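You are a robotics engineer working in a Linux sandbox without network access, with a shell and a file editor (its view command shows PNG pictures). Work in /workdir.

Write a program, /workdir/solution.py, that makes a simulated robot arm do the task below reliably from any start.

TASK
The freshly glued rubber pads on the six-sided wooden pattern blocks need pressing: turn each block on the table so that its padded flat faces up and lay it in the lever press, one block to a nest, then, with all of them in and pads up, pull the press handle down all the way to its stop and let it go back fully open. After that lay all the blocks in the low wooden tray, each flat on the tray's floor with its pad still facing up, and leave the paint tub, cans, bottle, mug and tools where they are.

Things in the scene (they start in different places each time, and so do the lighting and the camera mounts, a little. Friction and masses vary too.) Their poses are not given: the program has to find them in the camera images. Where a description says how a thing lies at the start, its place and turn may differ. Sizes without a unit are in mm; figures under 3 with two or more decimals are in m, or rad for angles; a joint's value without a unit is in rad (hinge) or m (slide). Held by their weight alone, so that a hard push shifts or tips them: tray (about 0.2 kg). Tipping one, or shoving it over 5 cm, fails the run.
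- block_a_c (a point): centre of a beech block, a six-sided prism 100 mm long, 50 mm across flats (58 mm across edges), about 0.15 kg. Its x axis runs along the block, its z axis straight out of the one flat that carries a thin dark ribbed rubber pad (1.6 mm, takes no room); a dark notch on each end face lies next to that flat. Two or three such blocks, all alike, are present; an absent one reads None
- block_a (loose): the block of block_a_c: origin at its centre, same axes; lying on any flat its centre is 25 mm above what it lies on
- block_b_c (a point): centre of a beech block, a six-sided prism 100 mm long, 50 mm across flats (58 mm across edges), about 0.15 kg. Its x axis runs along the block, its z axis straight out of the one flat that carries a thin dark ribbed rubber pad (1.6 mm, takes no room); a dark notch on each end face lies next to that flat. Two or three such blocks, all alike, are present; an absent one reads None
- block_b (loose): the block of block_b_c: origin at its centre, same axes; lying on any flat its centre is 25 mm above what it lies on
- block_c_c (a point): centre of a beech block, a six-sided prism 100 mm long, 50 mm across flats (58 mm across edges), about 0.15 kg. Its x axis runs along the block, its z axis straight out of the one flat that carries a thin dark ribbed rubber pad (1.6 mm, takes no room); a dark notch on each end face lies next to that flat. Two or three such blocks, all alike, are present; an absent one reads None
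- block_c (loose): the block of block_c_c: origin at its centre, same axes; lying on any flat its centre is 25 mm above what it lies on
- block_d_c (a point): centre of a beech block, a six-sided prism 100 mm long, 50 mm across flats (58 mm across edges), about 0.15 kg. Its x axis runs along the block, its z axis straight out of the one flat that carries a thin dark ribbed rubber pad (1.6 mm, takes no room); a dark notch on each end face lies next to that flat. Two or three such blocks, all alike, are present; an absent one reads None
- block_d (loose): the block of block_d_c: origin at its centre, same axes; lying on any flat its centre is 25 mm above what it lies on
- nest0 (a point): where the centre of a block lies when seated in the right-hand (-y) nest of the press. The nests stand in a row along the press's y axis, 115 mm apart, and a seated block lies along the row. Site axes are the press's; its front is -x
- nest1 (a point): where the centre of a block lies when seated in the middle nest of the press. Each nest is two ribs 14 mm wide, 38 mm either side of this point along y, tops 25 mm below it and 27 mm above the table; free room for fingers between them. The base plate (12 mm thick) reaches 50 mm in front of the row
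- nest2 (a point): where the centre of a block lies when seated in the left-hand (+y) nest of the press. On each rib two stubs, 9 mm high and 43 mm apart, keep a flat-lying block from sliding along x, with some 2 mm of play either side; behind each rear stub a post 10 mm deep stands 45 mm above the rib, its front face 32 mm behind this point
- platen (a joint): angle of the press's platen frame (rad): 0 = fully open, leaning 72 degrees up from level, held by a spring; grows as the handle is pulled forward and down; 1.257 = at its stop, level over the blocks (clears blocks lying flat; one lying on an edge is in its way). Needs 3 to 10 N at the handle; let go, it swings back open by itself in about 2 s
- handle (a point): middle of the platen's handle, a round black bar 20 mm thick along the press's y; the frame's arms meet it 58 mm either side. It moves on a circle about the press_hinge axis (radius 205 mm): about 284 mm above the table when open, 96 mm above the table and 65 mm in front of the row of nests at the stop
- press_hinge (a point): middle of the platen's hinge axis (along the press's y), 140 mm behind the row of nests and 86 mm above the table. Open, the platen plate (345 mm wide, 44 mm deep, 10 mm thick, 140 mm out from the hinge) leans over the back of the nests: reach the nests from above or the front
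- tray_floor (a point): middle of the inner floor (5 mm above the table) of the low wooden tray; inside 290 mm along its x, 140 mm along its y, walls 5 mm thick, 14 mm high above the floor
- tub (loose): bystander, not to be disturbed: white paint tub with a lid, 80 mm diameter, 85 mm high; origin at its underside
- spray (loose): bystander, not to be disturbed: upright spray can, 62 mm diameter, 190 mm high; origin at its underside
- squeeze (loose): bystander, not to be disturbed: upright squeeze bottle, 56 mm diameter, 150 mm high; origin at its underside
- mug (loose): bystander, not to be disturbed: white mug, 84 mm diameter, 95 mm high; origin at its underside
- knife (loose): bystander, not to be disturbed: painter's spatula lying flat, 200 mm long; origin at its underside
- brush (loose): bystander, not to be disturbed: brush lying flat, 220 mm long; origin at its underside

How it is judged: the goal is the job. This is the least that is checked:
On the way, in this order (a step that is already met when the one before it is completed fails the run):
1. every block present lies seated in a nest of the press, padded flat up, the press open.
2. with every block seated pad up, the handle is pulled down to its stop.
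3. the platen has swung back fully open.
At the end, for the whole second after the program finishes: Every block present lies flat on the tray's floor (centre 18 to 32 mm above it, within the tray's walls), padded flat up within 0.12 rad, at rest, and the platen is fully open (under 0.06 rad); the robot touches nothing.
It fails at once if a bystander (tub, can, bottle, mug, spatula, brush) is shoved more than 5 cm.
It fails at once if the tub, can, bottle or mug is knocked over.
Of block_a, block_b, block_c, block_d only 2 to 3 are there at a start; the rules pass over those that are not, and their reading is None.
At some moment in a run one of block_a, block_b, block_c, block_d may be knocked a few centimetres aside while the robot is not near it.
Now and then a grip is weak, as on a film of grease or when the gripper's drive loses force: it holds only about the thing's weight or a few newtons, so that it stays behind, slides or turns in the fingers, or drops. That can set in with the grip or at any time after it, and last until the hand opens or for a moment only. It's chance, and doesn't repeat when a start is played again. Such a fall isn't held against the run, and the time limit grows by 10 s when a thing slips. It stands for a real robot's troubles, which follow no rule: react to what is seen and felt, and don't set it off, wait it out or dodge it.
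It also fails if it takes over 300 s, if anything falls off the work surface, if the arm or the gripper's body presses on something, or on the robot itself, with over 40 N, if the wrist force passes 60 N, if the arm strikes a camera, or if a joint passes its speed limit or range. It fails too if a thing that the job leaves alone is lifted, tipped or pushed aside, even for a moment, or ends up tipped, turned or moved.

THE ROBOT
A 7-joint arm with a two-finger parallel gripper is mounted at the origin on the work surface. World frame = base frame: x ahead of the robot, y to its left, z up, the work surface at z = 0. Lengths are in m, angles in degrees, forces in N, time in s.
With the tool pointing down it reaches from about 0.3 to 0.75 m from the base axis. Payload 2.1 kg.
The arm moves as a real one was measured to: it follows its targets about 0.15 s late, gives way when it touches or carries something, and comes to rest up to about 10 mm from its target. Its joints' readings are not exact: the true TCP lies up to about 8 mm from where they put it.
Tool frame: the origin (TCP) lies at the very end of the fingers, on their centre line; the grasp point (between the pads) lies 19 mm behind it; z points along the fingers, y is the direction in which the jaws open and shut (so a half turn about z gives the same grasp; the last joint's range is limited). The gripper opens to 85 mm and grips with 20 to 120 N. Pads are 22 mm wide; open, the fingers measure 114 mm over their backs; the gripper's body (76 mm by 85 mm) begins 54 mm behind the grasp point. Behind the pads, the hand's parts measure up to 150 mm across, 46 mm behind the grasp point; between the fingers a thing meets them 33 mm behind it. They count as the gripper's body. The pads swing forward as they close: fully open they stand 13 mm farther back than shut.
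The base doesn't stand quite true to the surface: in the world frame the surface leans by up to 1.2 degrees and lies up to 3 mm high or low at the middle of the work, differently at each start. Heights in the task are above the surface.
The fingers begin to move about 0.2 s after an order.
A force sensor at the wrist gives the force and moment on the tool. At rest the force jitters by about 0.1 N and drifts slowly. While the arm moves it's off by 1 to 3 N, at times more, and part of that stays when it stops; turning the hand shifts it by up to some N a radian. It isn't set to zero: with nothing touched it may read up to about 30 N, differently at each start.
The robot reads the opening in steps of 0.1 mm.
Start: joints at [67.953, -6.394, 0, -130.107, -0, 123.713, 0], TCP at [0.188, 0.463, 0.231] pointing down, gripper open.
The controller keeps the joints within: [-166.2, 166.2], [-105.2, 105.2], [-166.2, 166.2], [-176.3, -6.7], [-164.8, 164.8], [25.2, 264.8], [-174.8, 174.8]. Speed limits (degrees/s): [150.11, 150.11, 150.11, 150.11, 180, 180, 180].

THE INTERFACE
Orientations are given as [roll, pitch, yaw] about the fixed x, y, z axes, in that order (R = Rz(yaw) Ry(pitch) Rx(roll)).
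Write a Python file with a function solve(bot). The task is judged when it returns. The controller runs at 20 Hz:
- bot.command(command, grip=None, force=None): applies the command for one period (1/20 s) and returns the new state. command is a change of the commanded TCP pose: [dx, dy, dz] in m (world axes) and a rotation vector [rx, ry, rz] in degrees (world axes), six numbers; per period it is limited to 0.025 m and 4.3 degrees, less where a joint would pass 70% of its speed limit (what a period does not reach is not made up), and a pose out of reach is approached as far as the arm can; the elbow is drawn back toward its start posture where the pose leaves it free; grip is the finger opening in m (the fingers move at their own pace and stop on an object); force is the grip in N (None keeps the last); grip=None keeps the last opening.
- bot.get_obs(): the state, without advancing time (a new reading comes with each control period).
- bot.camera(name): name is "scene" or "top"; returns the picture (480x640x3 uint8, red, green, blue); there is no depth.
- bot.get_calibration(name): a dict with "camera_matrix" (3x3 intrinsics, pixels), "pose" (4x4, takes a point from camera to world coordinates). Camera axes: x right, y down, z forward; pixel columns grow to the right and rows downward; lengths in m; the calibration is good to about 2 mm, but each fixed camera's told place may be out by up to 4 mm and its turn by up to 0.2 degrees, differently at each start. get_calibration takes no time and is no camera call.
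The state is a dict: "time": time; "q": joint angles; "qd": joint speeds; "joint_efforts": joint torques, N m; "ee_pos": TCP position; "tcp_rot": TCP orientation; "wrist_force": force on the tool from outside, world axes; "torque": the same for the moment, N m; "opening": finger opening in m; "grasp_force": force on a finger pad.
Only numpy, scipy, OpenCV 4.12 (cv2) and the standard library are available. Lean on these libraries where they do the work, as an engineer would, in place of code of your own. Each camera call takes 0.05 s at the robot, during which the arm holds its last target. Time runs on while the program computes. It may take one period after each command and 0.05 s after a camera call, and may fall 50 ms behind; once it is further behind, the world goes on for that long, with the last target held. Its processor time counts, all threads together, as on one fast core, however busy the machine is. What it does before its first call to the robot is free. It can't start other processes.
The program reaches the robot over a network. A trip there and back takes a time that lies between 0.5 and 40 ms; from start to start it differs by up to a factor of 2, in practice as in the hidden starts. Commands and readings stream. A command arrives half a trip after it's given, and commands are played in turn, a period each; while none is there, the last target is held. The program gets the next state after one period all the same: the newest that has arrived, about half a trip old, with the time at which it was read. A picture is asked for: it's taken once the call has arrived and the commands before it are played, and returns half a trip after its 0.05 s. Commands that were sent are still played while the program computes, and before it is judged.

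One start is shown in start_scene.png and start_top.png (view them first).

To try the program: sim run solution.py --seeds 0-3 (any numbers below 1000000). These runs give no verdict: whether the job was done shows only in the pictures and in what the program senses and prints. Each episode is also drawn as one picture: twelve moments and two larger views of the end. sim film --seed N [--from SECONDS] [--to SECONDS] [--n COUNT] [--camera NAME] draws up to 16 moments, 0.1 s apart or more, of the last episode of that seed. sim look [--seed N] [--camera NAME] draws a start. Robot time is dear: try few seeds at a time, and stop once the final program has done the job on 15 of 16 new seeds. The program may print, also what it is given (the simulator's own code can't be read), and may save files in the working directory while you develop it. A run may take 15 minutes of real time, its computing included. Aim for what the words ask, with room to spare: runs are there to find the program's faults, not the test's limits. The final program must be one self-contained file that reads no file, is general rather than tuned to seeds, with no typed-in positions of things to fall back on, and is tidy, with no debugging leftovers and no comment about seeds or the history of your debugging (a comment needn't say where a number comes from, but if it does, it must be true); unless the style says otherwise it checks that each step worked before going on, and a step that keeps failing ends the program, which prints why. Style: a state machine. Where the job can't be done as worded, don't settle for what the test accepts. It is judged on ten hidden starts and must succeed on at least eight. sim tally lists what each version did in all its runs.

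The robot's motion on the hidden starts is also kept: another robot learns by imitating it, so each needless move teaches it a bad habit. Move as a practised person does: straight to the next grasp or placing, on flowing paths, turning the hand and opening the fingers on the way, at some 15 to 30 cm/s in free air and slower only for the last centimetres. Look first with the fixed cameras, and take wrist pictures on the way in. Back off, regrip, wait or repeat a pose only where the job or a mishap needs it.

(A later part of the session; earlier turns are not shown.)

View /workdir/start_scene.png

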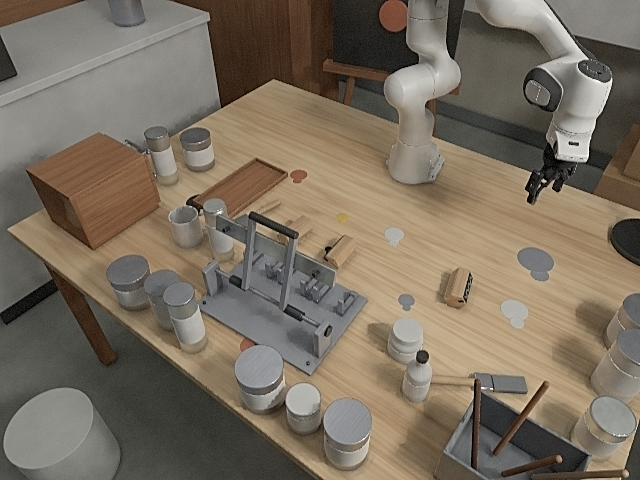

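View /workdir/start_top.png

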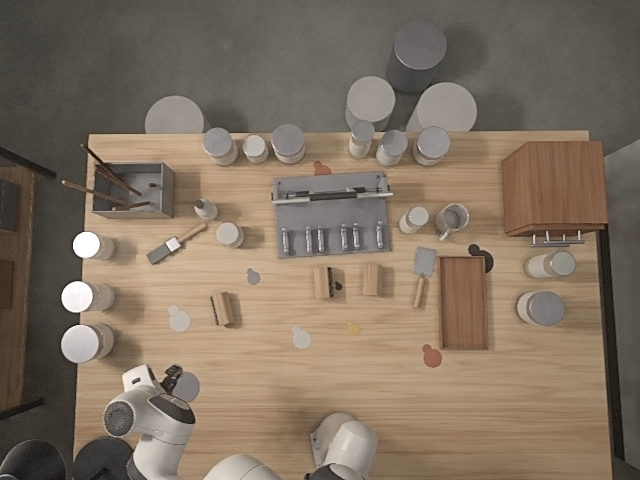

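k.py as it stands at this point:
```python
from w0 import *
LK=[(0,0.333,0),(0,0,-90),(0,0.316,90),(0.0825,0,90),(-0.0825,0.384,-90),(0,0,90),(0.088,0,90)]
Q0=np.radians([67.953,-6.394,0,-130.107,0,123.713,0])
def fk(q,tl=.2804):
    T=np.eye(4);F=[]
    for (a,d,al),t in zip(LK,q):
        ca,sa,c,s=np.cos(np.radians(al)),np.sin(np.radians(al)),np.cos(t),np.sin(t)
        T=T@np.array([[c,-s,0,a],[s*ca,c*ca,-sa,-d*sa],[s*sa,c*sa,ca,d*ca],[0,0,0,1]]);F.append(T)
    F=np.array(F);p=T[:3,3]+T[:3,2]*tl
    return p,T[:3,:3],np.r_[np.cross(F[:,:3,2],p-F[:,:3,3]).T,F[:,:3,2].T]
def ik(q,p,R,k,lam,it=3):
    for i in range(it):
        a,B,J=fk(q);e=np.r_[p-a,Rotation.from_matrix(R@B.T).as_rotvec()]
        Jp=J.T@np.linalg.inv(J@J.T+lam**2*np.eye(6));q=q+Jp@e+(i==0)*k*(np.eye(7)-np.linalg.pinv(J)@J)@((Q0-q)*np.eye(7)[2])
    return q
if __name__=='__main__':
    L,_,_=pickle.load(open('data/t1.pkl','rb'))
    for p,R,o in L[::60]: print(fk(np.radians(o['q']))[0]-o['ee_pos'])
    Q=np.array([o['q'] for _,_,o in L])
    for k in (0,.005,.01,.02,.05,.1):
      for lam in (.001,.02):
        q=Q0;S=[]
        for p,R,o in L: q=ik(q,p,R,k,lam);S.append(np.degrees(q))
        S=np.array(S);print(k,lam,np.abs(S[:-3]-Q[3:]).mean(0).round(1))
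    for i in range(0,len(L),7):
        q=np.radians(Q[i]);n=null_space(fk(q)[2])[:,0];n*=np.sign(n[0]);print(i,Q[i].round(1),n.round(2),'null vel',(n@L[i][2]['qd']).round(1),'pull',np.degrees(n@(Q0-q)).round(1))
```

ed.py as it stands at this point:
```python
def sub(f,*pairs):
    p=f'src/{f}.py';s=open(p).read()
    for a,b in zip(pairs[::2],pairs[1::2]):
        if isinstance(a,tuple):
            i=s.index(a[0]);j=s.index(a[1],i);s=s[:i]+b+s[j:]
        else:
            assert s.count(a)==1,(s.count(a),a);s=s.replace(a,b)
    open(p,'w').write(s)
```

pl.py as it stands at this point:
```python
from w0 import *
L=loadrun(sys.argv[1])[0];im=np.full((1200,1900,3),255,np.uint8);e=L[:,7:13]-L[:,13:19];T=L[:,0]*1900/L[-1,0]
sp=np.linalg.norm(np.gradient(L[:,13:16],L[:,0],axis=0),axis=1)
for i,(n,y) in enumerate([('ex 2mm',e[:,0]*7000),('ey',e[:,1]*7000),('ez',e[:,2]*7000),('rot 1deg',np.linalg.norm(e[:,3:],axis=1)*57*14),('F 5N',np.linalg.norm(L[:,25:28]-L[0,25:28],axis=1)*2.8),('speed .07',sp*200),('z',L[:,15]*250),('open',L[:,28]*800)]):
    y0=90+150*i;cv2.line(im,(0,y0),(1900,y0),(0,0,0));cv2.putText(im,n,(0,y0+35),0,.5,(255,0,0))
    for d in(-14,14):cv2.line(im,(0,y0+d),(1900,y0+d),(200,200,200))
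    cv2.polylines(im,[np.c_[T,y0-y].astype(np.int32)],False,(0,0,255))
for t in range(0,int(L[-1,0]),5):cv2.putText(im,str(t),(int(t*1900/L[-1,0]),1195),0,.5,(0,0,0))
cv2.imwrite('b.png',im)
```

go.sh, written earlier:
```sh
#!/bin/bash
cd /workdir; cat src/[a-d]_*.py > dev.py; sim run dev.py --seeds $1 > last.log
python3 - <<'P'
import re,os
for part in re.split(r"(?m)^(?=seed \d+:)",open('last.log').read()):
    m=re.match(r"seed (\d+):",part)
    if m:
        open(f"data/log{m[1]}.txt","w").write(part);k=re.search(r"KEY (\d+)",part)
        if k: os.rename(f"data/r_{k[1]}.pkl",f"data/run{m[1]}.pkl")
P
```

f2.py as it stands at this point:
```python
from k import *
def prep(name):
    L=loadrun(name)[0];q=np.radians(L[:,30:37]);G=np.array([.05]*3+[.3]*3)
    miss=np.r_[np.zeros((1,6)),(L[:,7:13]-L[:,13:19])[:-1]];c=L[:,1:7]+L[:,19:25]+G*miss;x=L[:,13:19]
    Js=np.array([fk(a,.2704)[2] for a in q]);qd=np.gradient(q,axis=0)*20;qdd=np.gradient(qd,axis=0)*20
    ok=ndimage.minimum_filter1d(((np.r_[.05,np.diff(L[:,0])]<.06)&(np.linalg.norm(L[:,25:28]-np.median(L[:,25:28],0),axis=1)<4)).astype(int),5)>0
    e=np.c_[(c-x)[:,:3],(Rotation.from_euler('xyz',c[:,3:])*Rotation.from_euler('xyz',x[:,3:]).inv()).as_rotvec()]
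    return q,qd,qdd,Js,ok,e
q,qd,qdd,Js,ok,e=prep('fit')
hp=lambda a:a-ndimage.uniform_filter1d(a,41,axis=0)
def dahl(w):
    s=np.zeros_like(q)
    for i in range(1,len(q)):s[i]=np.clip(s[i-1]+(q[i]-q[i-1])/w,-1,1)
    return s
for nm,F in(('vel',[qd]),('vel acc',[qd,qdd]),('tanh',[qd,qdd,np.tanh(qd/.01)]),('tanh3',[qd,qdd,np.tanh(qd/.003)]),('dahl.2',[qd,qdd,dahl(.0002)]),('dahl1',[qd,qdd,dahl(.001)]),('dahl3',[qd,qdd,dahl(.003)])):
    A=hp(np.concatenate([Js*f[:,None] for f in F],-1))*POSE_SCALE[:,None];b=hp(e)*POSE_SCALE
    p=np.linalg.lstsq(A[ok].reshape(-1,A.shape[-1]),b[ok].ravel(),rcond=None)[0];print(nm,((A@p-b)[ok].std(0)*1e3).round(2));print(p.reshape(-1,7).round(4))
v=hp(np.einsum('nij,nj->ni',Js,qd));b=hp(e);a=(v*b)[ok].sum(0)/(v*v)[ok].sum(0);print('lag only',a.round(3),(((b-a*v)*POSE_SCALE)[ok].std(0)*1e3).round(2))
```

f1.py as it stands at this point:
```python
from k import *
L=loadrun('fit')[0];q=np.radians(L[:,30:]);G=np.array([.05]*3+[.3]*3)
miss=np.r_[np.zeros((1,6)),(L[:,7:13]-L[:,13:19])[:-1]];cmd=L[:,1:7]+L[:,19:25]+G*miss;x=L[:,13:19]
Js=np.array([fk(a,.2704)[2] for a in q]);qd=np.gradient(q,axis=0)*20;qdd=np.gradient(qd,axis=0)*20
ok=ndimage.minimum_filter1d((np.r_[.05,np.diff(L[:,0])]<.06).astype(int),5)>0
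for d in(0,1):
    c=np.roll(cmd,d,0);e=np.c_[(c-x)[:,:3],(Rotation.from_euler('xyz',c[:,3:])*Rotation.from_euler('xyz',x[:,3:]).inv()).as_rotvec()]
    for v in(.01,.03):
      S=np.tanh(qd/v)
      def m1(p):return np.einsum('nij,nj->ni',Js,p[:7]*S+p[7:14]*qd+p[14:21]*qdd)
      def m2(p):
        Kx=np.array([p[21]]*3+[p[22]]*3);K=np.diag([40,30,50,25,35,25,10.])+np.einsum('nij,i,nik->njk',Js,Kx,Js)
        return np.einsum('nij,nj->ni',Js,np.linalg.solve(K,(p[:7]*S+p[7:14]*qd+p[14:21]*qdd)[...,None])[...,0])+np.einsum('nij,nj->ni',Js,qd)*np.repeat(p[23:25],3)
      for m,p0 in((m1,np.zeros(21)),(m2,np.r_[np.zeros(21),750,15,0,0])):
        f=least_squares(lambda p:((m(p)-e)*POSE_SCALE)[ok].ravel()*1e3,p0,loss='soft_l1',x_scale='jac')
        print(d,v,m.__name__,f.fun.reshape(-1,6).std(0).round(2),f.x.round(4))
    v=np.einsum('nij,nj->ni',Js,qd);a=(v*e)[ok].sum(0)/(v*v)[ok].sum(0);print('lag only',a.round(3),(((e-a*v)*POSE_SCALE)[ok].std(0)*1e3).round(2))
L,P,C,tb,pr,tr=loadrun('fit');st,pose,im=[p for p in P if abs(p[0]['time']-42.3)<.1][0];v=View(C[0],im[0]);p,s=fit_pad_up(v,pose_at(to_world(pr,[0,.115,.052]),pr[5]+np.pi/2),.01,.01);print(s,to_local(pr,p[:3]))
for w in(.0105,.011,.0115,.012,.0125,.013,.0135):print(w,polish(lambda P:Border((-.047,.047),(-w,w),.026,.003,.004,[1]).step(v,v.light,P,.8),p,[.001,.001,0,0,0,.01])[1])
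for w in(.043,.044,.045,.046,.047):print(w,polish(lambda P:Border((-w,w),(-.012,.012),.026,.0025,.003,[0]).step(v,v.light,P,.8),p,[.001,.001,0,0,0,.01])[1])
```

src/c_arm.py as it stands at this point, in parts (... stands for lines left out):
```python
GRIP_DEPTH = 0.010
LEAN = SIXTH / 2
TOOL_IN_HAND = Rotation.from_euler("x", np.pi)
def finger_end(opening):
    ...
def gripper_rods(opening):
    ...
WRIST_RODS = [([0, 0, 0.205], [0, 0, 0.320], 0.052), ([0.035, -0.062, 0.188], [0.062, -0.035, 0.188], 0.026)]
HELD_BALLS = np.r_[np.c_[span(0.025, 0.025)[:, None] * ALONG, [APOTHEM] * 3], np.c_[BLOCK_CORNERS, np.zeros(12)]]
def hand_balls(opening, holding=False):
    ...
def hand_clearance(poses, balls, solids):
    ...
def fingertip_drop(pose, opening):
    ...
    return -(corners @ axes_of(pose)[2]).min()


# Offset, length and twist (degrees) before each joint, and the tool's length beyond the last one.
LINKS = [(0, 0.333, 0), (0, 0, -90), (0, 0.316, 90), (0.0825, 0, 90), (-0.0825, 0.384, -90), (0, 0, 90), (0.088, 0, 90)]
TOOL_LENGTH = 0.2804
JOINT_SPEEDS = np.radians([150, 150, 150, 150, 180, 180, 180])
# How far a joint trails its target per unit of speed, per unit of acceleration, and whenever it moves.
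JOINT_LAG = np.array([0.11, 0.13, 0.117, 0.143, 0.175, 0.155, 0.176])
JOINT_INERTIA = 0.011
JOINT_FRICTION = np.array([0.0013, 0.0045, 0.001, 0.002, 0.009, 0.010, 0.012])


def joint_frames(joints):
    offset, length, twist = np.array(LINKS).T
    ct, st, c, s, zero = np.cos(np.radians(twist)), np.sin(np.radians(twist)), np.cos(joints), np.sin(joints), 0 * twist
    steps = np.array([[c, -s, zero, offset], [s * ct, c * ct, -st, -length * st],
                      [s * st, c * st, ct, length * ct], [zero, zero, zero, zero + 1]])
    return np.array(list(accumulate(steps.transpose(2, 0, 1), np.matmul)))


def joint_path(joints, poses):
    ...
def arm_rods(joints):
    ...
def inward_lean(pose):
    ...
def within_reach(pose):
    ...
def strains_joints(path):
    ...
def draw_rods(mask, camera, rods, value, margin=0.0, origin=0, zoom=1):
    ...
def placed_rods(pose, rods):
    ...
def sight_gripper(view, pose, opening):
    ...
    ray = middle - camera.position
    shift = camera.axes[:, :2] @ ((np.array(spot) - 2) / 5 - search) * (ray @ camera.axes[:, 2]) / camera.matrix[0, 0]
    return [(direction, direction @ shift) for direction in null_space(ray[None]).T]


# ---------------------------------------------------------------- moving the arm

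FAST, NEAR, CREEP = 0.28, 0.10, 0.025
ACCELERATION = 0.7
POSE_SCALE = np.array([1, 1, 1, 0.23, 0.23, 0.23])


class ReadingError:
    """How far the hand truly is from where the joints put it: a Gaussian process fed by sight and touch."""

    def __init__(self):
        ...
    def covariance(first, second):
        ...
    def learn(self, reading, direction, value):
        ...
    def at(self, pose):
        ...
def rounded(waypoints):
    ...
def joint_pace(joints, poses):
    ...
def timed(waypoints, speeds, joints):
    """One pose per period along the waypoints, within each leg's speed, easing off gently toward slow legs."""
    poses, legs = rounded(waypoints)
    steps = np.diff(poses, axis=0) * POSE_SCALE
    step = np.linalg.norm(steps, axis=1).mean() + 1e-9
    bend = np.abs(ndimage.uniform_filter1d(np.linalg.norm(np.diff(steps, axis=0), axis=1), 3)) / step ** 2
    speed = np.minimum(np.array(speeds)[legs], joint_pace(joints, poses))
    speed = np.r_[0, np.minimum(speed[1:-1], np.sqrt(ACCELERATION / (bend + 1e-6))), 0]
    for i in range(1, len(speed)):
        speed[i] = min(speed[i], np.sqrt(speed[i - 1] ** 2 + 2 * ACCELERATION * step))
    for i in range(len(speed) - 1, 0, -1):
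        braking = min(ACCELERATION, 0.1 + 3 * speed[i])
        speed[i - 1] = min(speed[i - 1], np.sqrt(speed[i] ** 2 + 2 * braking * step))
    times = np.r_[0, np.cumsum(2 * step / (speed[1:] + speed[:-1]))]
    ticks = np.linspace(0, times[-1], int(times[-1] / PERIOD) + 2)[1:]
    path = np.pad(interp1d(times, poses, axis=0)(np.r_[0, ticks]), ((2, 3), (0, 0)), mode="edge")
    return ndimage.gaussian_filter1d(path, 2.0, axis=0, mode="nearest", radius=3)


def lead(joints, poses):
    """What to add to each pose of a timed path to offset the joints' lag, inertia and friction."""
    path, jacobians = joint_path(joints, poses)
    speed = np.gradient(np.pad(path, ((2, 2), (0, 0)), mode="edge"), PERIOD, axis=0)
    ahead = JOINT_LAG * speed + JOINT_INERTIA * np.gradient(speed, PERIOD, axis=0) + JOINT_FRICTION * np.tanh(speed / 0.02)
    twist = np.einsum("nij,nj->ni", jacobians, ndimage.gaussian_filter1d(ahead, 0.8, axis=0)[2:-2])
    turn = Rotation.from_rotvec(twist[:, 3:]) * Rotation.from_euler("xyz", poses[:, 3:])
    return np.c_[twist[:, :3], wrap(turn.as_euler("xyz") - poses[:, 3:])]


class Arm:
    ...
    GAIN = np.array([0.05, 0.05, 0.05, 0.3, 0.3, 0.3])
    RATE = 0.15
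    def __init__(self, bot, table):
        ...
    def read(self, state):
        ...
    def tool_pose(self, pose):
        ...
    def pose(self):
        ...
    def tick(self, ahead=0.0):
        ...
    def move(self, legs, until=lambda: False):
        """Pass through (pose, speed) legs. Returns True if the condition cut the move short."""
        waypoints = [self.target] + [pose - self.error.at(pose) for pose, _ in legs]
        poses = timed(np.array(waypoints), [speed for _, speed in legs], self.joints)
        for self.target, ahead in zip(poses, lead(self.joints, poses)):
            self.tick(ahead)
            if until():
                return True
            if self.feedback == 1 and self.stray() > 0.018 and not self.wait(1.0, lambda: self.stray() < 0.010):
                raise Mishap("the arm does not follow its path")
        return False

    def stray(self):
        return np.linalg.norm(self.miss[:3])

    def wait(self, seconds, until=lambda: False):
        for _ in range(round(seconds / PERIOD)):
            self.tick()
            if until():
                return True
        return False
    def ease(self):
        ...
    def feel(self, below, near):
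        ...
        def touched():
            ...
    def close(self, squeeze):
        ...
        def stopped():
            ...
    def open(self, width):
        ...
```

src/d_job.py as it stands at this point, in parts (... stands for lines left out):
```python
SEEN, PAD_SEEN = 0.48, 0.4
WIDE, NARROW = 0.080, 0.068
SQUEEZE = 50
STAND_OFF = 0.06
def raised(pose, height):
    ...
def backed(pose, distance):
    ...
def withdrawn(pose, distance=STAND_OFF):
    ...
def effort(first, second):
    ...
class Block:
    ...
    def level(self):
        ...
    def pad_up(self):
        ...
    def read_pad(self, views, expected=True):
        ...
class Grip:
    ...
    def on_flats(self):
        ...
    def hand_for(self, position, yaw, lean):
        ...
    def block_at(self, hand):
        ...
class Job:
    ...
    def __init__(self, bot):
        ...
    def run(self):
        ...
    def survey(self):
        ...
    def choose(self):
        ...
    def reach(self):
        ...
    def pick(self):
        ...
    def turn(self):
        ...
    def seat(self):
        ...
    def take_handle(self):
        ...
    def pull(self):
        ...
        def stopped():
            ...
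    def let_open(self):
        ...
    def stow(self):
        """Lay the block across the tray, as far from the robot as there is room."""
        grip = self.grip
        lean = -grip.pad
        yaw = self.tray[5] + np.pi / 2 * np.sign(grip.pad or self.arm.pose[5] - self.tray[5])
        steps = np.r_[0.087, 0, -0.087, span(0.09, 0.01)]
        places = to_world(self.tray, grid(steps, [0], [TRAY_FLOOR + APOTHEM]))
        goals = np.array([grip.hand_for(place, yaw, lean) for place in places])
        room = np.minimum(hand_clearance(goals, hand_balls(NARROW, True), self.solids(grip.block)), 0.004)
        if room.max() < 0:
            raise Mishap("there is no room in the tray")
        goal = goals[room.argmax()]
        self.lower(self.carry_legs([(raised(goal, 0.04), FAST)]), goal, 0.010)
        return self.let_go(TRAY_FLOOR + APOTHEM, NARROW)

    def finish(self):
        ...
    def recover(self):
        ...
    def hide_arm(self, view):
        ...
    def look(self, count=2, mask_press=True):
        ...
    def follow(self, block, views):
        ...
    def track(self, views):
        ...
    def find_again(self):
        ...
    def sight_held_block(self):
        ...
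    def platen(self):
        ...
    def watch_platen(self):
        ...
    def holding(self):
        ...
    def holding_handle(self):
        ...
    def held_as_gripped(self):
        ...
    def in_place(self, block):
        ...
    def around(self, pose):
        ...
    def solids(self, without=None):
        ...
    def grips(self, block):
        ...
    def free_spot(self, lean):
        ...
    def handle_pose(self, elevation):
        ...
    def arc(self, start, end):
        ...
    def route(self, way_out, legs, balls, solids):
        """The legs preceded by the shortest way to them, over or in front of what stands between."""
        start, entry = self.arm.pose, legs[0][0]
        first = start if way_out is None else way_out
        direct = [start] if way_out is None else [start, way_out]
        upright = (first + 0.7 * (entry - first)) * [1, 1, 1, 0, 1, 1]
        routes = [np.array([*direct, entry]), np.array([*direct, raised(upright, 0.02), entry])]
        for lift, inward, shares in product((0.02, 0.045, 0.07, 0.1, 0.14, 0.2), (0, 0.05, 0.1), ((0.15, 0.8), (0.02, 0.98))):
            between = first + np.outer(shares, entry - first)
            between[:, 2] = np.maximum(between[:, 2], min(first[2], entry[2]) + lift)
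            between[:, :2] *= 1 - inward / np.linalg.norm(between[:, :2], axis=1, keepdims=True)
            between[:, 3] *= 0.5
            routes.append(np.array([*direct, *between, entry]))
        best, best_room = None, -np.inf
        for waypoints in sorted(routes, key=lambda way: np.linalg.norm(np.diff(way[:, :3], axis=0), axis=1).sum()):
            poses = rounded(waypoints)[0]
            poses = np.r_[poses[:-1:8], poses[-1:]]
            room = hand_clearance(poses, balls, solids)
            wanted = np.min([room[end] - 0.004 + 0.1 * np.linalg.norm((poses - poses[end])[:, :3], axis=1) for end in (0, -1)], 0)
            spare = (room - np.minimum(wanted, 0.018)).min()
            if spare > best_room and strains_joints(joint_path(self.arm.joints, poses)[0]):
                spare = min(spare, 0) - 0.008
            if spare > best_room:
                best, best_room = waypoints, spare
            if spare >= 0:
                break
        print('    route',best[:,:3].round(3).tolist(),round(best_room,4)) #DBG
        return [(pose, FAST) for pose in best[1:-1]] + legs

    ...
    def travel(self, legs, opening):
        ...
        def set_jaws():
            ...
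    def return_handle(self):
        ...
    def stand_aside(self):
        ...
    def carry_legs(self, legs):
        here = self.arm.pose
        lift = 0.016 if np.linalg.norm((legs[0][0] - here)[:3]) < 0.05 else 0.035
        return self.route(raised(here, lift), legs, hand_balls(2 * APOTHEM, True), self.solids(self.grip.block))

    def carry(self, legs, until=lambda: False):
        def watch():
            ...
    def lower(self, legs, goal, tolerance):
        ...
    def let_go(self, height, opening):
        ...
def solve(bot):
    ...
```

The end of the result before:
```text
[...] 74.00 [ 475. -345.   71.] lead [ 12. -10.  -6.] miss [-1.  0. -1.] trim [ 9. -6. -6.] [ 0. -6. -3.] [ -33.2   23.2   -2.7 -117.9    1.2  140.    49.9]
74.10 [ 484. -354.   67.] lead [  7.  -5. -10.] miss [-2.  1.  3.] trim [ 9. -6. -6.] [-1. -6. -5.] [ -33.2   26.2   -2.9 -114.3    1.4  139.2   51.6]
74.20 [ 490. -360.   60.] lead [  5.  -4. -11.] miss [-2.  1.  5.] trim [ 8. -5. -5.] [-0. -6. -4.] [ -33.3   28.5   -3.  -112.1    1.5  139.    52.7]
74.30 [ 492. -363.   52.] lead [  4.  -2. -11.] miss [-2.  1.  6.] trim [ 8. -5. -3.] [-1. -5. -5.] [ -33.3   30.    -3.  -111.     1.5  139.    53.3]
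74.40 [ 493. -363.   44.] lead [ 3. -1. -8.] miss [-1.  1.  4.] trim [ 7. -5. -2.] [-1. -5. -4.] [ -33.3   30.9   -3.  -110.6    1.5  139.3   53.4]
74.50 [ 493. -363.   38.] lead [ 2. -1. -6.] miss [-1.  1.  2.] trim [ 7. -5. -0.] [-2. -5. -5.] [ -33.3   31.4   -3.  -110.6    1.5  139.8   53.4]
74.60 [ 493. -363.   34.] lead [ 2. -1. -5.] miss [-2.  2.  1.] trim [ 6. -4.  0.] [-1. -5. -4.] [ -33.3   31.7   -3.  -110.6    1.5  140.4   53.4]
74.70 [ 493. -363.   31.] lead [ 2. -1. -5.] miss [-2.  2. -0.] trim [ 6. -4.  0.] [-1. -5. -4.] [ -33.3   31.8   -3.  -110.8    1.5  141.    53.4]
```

```bash
cd /workdir; cat > f3.py <<'E'
from k import *
g=lambda a:ndimage.gaussian_filter1d(a,1.5,axis=0);hp=lambda a:g(a)-ndimage.uniform_filter1d(a,61,axis=0);D=lambda a:np.gradient(a,axis=0)*20
def prep(name):
    L=loadrun(name)[0];q=np.radians(L[:,30:37]);G=np.array([.05]*3+[.3]*3)
    miss=np.r_[np.zeros((1,6)),(L[:,7:13]-L[:,13:19])[:-1]];c=L[:,1:7]+L[:,19:25]+G*miss;x=L[:,13:19]
    Js=np.array([fk(a,.2704)[2] for a in q]);qd=D(q);qdd=D(qd)
    ok=ndimage.minimum_filter1d(((np.r_[.05,np.diff(L[:,0])]<.06)&(np.linalg.norm(L[:,25:28]-np.median(L[:,25:28],0),axis=1)<4.5)&(L[:,28]>.03)).astype(int),9)>0
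    e=np.c_[(c-x)[:,:3],(Rotation.from_euler('xyz',c[:,3:])*Rotation.from_euler('xyz',x[:,3:]).inv()).as_rotvec()]
    return q,qd,qdd,Js,ok,e
q,qd,qdd,Js,ok,e=[np.concatenate(a) for a in zip(*map(prep,sys.argv[1:]))]
v=np.einsum('nij,nj->ni',Js,qd);S=np.tanh(qd/.01)
jn=lambda f:Js*f[:,None];ca=lambda f:np.eye(6)*f[:,None]
def full(f,idx):return np.stack([Js[:,:,i]*f[:,j,None] for i in idx for j in idx if i!=j],-1)
for nm,F in(('joint',[jn(qd),jn(qdd),jn(S)]),('+jerk',[jn(qd),jn(qdd),jn(S),jn(D(qdd))]),('+cart',[jn(qd),jn(qdd),jn(S),ca(v),ca(D(v))]),('coupled',[jn(qd),jn(qdd),jn(S),full(qd,(1,3,5)),full(qdd,(1,3,5)),full(S,(1,3,5))])):
    A=hp(np.concatenate(F,-1))*POSE_SCALE[:,None];b=hp(e)*POSE_SCALE
    p=np.linalg.lstsq(A[ok].reshape(-1,A.shape[-1]),b[ok].ravel(),rcond=1e-8)[0];print(nm,((A@p-b)[ok].std(0)*1e3).round(2))
    for a in np.split(p,np.cumsum([f.shape[-1] for f in F])[:-1]):print('  ',a.round(4))
def m2(p):
    K=np.diag([40,30,50,25,35,25,10.])+np.einsum('nij,i,nik->njk',Js,np.repeat(p[21:23],3),Js)
    tau=p[:7]*qd+p[7:14]*qdd+p[14:21]*S+np.einsum('nij,ni->nj',Js,np.repeat(p[23:25],3)*v+np.repeat(p[25:27],3)*D(v))
    return np.einsum('nij,nj->ni',Js,np.linalg.solve(K,tau[...,None])[...,0])
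f=least_squares(lambda p:(hp(m2(p)-e)*POSE_SCALE)[ok].ravel()*1e3,np.r_[np.zeros(21),400,15,0,0,0,0],x_scale='jac');print(f.fun.reshape(-1,6).std(0).round(2),f.x.round(3))
E
OMP_NUM_THREADS=1 python3 f3.py fit fit2
```

```text
joint [3.78 2.71 3.25 1.96 2.29 1.41]
   [0.12   0.1632 0.1304 0.17   0.1827 0.1786 0.1865]
   [0.011  0.0142 0.0078 0.0149 0.0102 0.0145 0.0122]
   [0.0008 0.0035 0.0016 0.0019 0.0135 0.014  0.0125]
+jerk [3.51 2.67 2.93 1.86 2.19 1.3 ]
   [0.1295 0.1835 0.1424 0.1926 0.1912 0.1948 0.1954]
   [0.0111 0.0151 0.0082 0.0154 0.0107 0.0148 0.0124]
   [0.0004 0.003  0.0011 0.0011 0.0127 0.0138 0.0109]
   [0.0005 0.0011 0.0005 0.0013 0.0008 0.001  0.0008]
+cart [3.52 2.38 2.92 1.65 1.77 1.09]
   [0.0437 0.0793 0.0568 0.0857 0.0855 0.0869 0.0915]
   [-0.0112 -0.0092 -0.0121 -0.0093 -0.0083 -0.0083 -0.0074]
   [0.0006 0.0037 0.0011 0.0012 0.0137 0.0148 0.0134]
   [0.0976 0.067  0.068  0.1043 0.0939 0.0986]
   [0.0269 0.0246 0.0252 0.0237 0.0224 0.0188]
coupled [2.04 1.97 2.24 1.71 1.93 1.4 ]
   [0.1198 0.1405 0.1288 0.1567 0.1752 0.163  0.1819]
   [0.01   0.022  0.0071 0.014  0.0098 0.0099 0.0118]
   [0.0014 0.0172 0.0022 0.0018 0.0136 0.0169 0.013 ]
   [ 0.0321  0.0032  0.0287 -0.0094 -0.0124 -0.0184]
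   [-0.0008  0.0001  0.0068 -0.0002  0.0068 -0.0081]
   [ 0.0026  0.002   0.0136 -0.0025  0.0003  0.0037]
[2.63 1.78 2.01 1.54 1.66 1.26] [  5.135   5.366   9.475   6.066   5.357   3.955   1.602   0.405   0.88    0.323   0.591   0.277   0.366   0.139   0.37    0.924   0.097   0.47    0.974   0.983   0.283 226.308  14.192  17.103
   3.261   2.697   0.165]
```

```bash
cd /workdir; python3 - <<'E'
from ed import sub
sub('c_arm',("# How far a joint trails","\n\ndef joint_frames"),'''# The arm's response to its targets, as stiffness, damping and inertia: per joint, and at the tool.
JOINT_RESPONSE = np.array([[40, 30, 50, 25, 35, 25, 10], [5.1, 5.4, 9.0, 6.0, 5.3, 4.0, 1.6],
                           [0.4, 0.88, 0.32, 0.59, 0.28, 0.37, 0.14]])
TOOL_RESPONSE = np.repeat([[226, 14], [17, 3.3], [2.7, 0.17]], 3, axis=1)
JOINT_FRICTION = np.array([0.37, 0.9, 0.1, 0.47, 0.9, 0.9, 0.28])
''',
("    speed = np.gradient(np.pad","    turn = Rotation.from_rotvec(twist"),'''    speed = np.gradient(path, PERIOD, axis=0)
    stiffness, damping, inertia = (np.diag(own) + jacobians.transpose(0, 2, 1) * tool @ jacobians
                                   for own, tool in zip(JOINT_RESPONSE, TOOL_RESPONSE))
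    torque = (damping @ speed[..., None] + inertia @ np.gradient(speed, PERIOD, axis=0)[..., None]
              + (JOINT_FRICTION * np.tanh(speed / 0.015))[..., None])
    twist = ndimage.gaussian_filter1d((jacobians @ np.linalg.solve(stiffness, torque))[..., 0], 1.0, axis=0, mode="constant")
''',
"to offset the joints' lag, inertia and friction","to offset the arm's damping, inertia and friction",
"ACCELERATION = 0.7","ACCELERATION = 0.5","0.28, 0.10, 0.025","0.27, 0.10, 0.022","0.1 + 3 * speed[i]","0.06 + 2.6 * speed[i]",
"self.feedback == 1 and self.stray() > 0.018 and not self.wait(1.0, lambda: self.stray() < 0.010):","np.linalg.norm(self.miss[:3]) > 0.045:",
'''    def stray(self):
        return np.linalg.norm(self.miss[:3])

''','')
sub('d_job',"room[end] - 0.004 + 0.1 * np.linalg.norm((poses - poses[end])[:, :3], axis=1)","room[end] - 0.003 + 0.4 * np.linalg.norm((poses - poses[end])[:, :2], axis=1)",
'''        return self.route(raised(here, lift), legs,''','''        way_out = raised(here, lift)
        if cdist([here[:3]], self.nests).min() < 0.03:
            way_out = here + pose_at(axes_of(self.press) @ [-0.008, 0, 0.06])
        return self.route(way_out, legs,''',
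"np.r_[0.087, 0, -0.087, span(0.09, 0.01)]","np.r_[0.09, 0, -0.005, -0.01, -0.09, -0.095, span(0.09, 0.01)]",
"goal, 0.010)","goal, 0.030)")
E
./go.sh 2-4; cat > sh.sh <<'E'
for s in "$@"; do grep -v -E "learn|follow|route|before close|choose|KEY|printed|  grip" data/log$s.txt | sed 's/q=.*//' | cut -c1-150 | tr '\n' '|' | sed 's/  */ /g; s/| \([0-9]*\.[0-9]* [a-z]\)/\n\1/g'; echo; done
E
bash sh.sh 2 3 4; python3 pl.py 2
```

View /workdir/b.png

```text
seed 2: ran (102.92 s, 1.75 s of it while the program computed)| peaks (forces smoothed over 0.04 s; joint_speed as a share of its limit): {'wrist_N': 20.69, 'joint_speed': 0.49}| [0.79, 0.79, 0.59, 0.08] press [ 0.605 0.037 0. 0. 0. -0.066] tray [ 0.475 -0.368 0. 0. 0. -0.082]| block [0.41 0.247 0.025] [60. 0. 1.]| block [0.429 0.36 0.025] [-120. 0. -6.]| block [ 0.454 -0.088 0.025] [120. 0. 9.]
0.21 reach 
4.07 pick | closed 0.048944 54.64708839543164 [ 2.1 1.2 3.4 -0.1 -0.1 -0. ]
6.17 turn | lowered True [-1.3 3.3 -1.4 0.3 -0.2 -0.1] 0.048944
9.27 pick | closed 0.049077 52.67070737667382 [ 3.4 -2.2 2.4 -0.1 -0.2 -0.4]
12.60 seat | held 0.63 along -1.2 across -3.6 yaw 0.0| lowered True [-0.5 0.3 -0.1 -0. 0.2 0. ] 0.049077| seated 1 0.65 press=[ 0.7 113.8 52. ] yaw -0.4
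18.56 reach | seated 1 0.65 press=[ 0.3 113.8 52. ] yaw -0.4
22.67 pick | closed 0.048944 57.483538929373026 [ 4.4 3.3 2.2 0.4 -0.5 0.1]
24.99 seat | held 0.60 along -2.4 across 2.5 yaw -1.1| lowered True [-1.2 0.1 -0.6 0.1 0.1 0.2] 0.048944| seated 0 0.58 press=[-0.7 -0.9 52. ] yaw -1.0| seated 1 0.64 press=[ 0.3 113.8 52. ] yaw -0.0
30.74 reach | seated 0 0.58 press=[-1.6 -0.9 52. ] yaw -0.5| seated 1 0.62 press=[ 0.3 114.3 52. ] yaw -0.4
34.38 pick | closed 0.049077 53.05117709096521 [ 6.8 -0.2 1.1 -0.1 -0.7 -0.1]
36.73 turn | lowered True [-0.5 -3.7 0.4 0.1 -0.2 -0.3] 0.049077| seated 0 0.59 press=[-1.6 -0.9 52. ] yaw -0.5| seated 1 0.62 press=[ 0.3 114.3 52. ] yaw -0.4
40.08 pick | closed 0.049077 52.04825419932604 [ 1.7 1.9 1.3 0. -0.2 0.3]
43.73 turn | lowered True [-0.6 -4.2 0.5 0. -0.2 -0.4] 0.049077| seated 0 0.59 press=[-1.6 -0.9 52. ] yaw -0.1| seated 1 0.62 press=[ 0.3 114.3 52. ] yaw -0.4
46.98 pick | closed 0.049210000000000004 52.35401468089549 [ 2.1 3.6 3.3 0.2 -0.3 0.4]
50.63 seat | held 0.53 along -3.0 across 2.1 yaw -1.4| lowered True [-0. -0.1 0.1 -0.1 0.2 0.2] 0.049210000000000004| seated 0 0.55 press=[-1.6 -0.9 52. ] yaw 0.3| seated 1 0.62 press=[ 0.3 114.3 52. ] yaw -0.4| seated 2 0.58 press=[ -0. -115.1 52. ] yaw -1.4
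56.09 take_handle | seated 2 0.61 press=[ -2. -108.4 52. ] yaw 0.2| handle 0.018221 [ 0.4 -0. 1.2 0. -0. -0.1]
63.67 pull | platen 1.265| stop True [ 2.1 3.3 -2.2 0.2 0.2 0. ] [-10.1 -6.2 -4.9 5.7 -5.8 -0. 1.2 -0.3 -3.6 -2.7 0.2 -2.7| 9.3] 0.018221
66.33 let_open | platen -0.011
69.38 reach | seated 1 0.63 press=[ 0.3 114. 52. ] yaw -0.4| seated 2 0.65 press=[ -2. -108.4 52. ] yaw -0.2
72.75 pick | closed 0.055461 52.96270117163658 [ 2.1 0.5 3.1 0.3 0.1 -0.1]
75.20 stow | lowered True [0.6 1.1 0.9 0.1 0.2 0.2] 0.055461| seated 1 0.65 press=[ 0.3 114. 52. ] yaw -0.4| seated 2 0.63 press=[ -2. -108.9 52. ] yaw 0.5
79.21 reach | seated 1 0.63 press=[ 0.3 114. 52. ] yaw -0.4
82.26 pick | closed 0.055461 53.279450833797455 [ 2.7 -0.4 2.7 0.3 -0.1 0.1]
84.71 stow | lowered True [ 0. 0. 0.7 0. -0.1 0.4] 0.055461| seated 1 0.65 press=[ 0.3 114. 52. ] yaw -0.4
88.21 reach 
92.12 pick | closed 0.055461 53.67534890770912 [ 1.2 0.2 2.9 0.2 0.1 -0. ]
94.57 stow | lowered True [ 0.5 0.8 -2.1 0.2 0.2 0.2] 0.055461
99.07 finish | platen -0.015| Done: 3 blocks pressed and lying pad up in the tray.|
seed 3: ran (75.3 s, 2.38 s of it while the program computed)| peaks (forces smoothed over 0.04 s; joint_speed as a share of its limit): {'wrist_N': 26.64, 'joint_speed': 0.51}| [0.84, 0.71, -0.12] press [0.604 0.027 0. 0. 0. 0.039] tray [ 0.445 -0.365 0. 0. 0. -0.053]| block [0.431 0.206 0.025] [-60. 0. -1.]| block [0.379 0.406 0.025] [-120. 0. -12.]
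0.22 reach 
4.05 pick | closed 0.049077 54.853762281127274 [-0.6 2.4 3. -0.1 0.2 0. ]
6.18 turn | lowered True [-1.9 2.1 -2. 0.1 -0.2 -0.1] 0.049077
9.58 pick | closed 0.049343000000000005 51.18935043688907 [ 2.3 -1.2 1.9 0. -0.1 -0.3]
12.93 seat | held 0.61 along 4.2 across -3.5 yaw -0.3| lowered True [-0.1 0. -1. 0.2 0. -0. ] 0.049210000000000004| seated 1 0.60 press=[-1.000e-01 1.147e+02 5.200e+01] yaw 1.1
18.49 reach | seated 1 0.59 press=[ -0.4 114.7 52. ] yaw 1.6
22.24 pick | closed 0.048944 54.35344115830958 [ 4.6 1.1 3.8 -0.1 -0.5 -0.2]
24.54 seat | held 0.53 along -0.6 across -1.9 yaw 0.4| lowered True [-0.6 0.6 0.1 0.1 0. -0. ] 0.048944| seated 0 0.53 press=[-0.2 1.6 52. ] yaw -0.9| seated 1 0.53 press=[ -0.4 115.2 52. ] yaw 1.6
30.25 take_handle | handle 0.018221 [-1.1 0.9 1.3 -0. 0.3 -0.1]
35.41 pull | platen 1.269| stop True [-0.7 3.3 -4. -0.1 -0. 0.2] [ 1.6 6. 7.6 11. 20.6 15.3 12.8 12.2 9.1 9. 11.5 9.2 19.8 20. ] 0.018221
38.37 let_open | platen -0.007
41.42 reach | seated 1 0.19 press=[ 4.7 108.8 52. ] yaw 1.6
44.8 s, reach: a block is not where it was
44.79 recover | found [(0.36, array([ 0.483, -0.487, 0.025]), array([ 0., 0., -90.])), (-0.14, array([0.151, 0.474, 0.025]), array([ 0., 0., -9.])), (0.6| platen -0.007
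46.09 reach 
46.84 pick | closed 0.055461 52.97224223613739 [ 1. 0.2 2.3 0. -0. -0.1]
49.29 stow | lowered True [ 0.3 0.5 -1.7 0.1 0.1 0.2] 0.055461
53.34 reach 
58.96 pick | closed 0.049077 51.50518487440422 [ 1. 0.2 3.2 -0.4 0.2 -0.3]
61.41 turn | lowered True [-1.7 -0.1 2.6 -0. 0.3 -0. ] 0.049077
64.26 pick | closed 0.055594000000000005 52.930697122210404 [ 2.8 0.1 2.6 -0.2 -0.3 0.2]
66.91 stow | lowered True [ 0.4 1.1 -3.5 -0.2 -0.2 0.1] 0.055594000000000005
71.47 finish | platen -0.007| Done: 2 blocks pressed and lying pad up in the tray.|
seed 4: ran (92.1 s, 1.43 s of it while the program computed)| peaks (forces smoothed over 0.04 s; joint_speed as a share of its limit): {'wrist_N': 24.64, 'joint_speed': 0.49}| [0.87, 0.86, 0.77] press [ 0.605 -0.019 0. 0. 0. -0.068] tray [ 0.401 -0.32 0. 0. 0. -0.072]| block [0.402 0.127 0.025] [60. 0. 10.]| block [0.506 0.468 0.025] [-60. 0. -4.]| block [0.446 0.226 0.025] [-120. 0. 1.]
0.21 reach 
4.18 pick | closed 0.049077 53.44126825220883 [ 0.1 2.4 3.2 0.2 -0.3 0.1]
6.18 turn | lowered True [-1.3 2.6 -1.3 -0.1 -0.3 0.1] 0.049077
9.23 pick | closed 0.049077 53.54349880479276 [ 1.8 -1.1 3.1 -0. -0.1 -0.3]
12.58 seat | held 0.62 along 2.4 across -4.7 yaw 0.4| lowered True [-0. -0.5 2. 0.1 0. 0. ] 0.049077| seated 2 0.60 press=[1.00e-01 1.13e+02 5.20e+01] yaw 1.2
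17.79 reach | seated 2 0.61 press=[1.00e-01 1.13e+02 5.20e+01] yaw 0.3
21.84 pick | closed 0.049077 53.574528575409204 [ 6.5 2.7 2.4 0.2 -0.6 0.1]
24.09 seat | held 0.58 along -6.2 across 2.9 yaw -2.2| lowered True [-0.4 -1. 1.6 -0.2 0.1 0.1] 0.049077| seated 0 0.57 press=[-0.4 -2.6 52. ] yaw -1.5| seated 2 0.60 press=[1.000e-01 1.135e+02 5.200e+01] yaw 1.0
29.65 reach | seated 0 0.58 press=[-0.8 -2.6 52. ] yaw -0.7| seated 2 0.60 press=[1.000e-01 1.135e+02 5.200e+01] yaw 0.7
34.00 pick | closed 0.048944 57.977688778191805 [ 4. 2.2 4.4 0.1 -0.4 -0.2]
36.15 turn | lowered True [-2.1 -1. -2.7 -0. -0. 0. ] 0.049476000000000006| seated 0 0.58 press=[-1.3 -2.6 52. ] yaw -0.7| seated 2 0.60 press=[1.000e-01 1.135e+02 5.200e+01] yaw 0.7
38.65 pick | closed 0.049077 52.52750180170551 [ 4.4 -2.5 3.2 -0.2 -0.3 -0.4]
41.85 seat | held 0.55 along -0.6 across -2.5 yaw 0.0| lowered True [ 0.3 -1.3 2.6 -0.1 -0.2 0.2] 0.049077| seated 0 0.55 press=[-0.8 -2.1 52. ] yaw -0.3| seated 1 0.52 press=[ 0.4 -117.2 52. ] yaw 0.2| seated 2 0.60 press=[1.000e-01 1.135e+02 5.200e+01] yaw 0.7
48.66 take_handle | seated 1 0.57 press=[ 0.4 -117.2 52. ] yaw 0.6| handle 0.018221 [-1.1 0.4 1.3 -0.1 0.1 -0.1]
54.12 pull | platen 1.265| stop True [-2.7 3.1 -2.2 -0.3 -0.1 0.2] [-1.3 -0.2 0.7 2.3 9.6 8. 11.5 6.4 8.8 9.4 7.9 9.1 17.6 18.4] 0.018221
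56.98 let_open | platen 0.005
60.03 reach | seated 1 0.60 press=[ 0.9 -116.7 52. ] yaw 0.2| seated 2 0.62 press=[1.000e-01 1.124e+02 5.200e+01] yaw 1.1
63.43 pick | closed 0.055461 52.86205530166626 [ 0.7 0.2 2.6 0.1 0.1 -0. ]
65.88 stow | lowered True [0.3 0.4 1.6 0. 0.1 0.4] 0.055461| seated 1 0.58 press=[ 0.4 -117.2 52. ] yaw 0.2| seated 2 0.62 press=[1.000e-01 1.128e+02 5.200e+01] yaw 0.9
69.48 reach | seated 2 0.61 press=[1.000e-01 1.128e+02 5.200e+01] yaw 0.9
72.23 pick | closed 0.055461 52.767435908317566 [-0.5 -0.1 2. -0.1 0. -0. ]
74.68 stow | lowered True [-0.5 0.3 -0.1 -0.1 -0.1 0.3] 0.055461| seated 2 0.61 press=[1.000e-01 1.133e+02 5.200e+01] yaw 0.4
78.09 reach 
81.74 pick | closed 0.055461 52.980386316776276 [ 0.3 0.1 2.3 0. 0. -0. ]
84.14 stow | lowered True [-1. -0.5 3. -0. -0.1 0. ] 0.05453
88.24 finish | platen 0.009| Done: 3 blocks pressed and lying pad up in the tray.|seed 2 drawn, picture: /workdir/pics/film_91_2.png|seed 3 drawn, picture: /workdir/pics/film_91_3.png|seed 4 drawn, picture: /workdir/pics/film_91_4.png|3 run|
```

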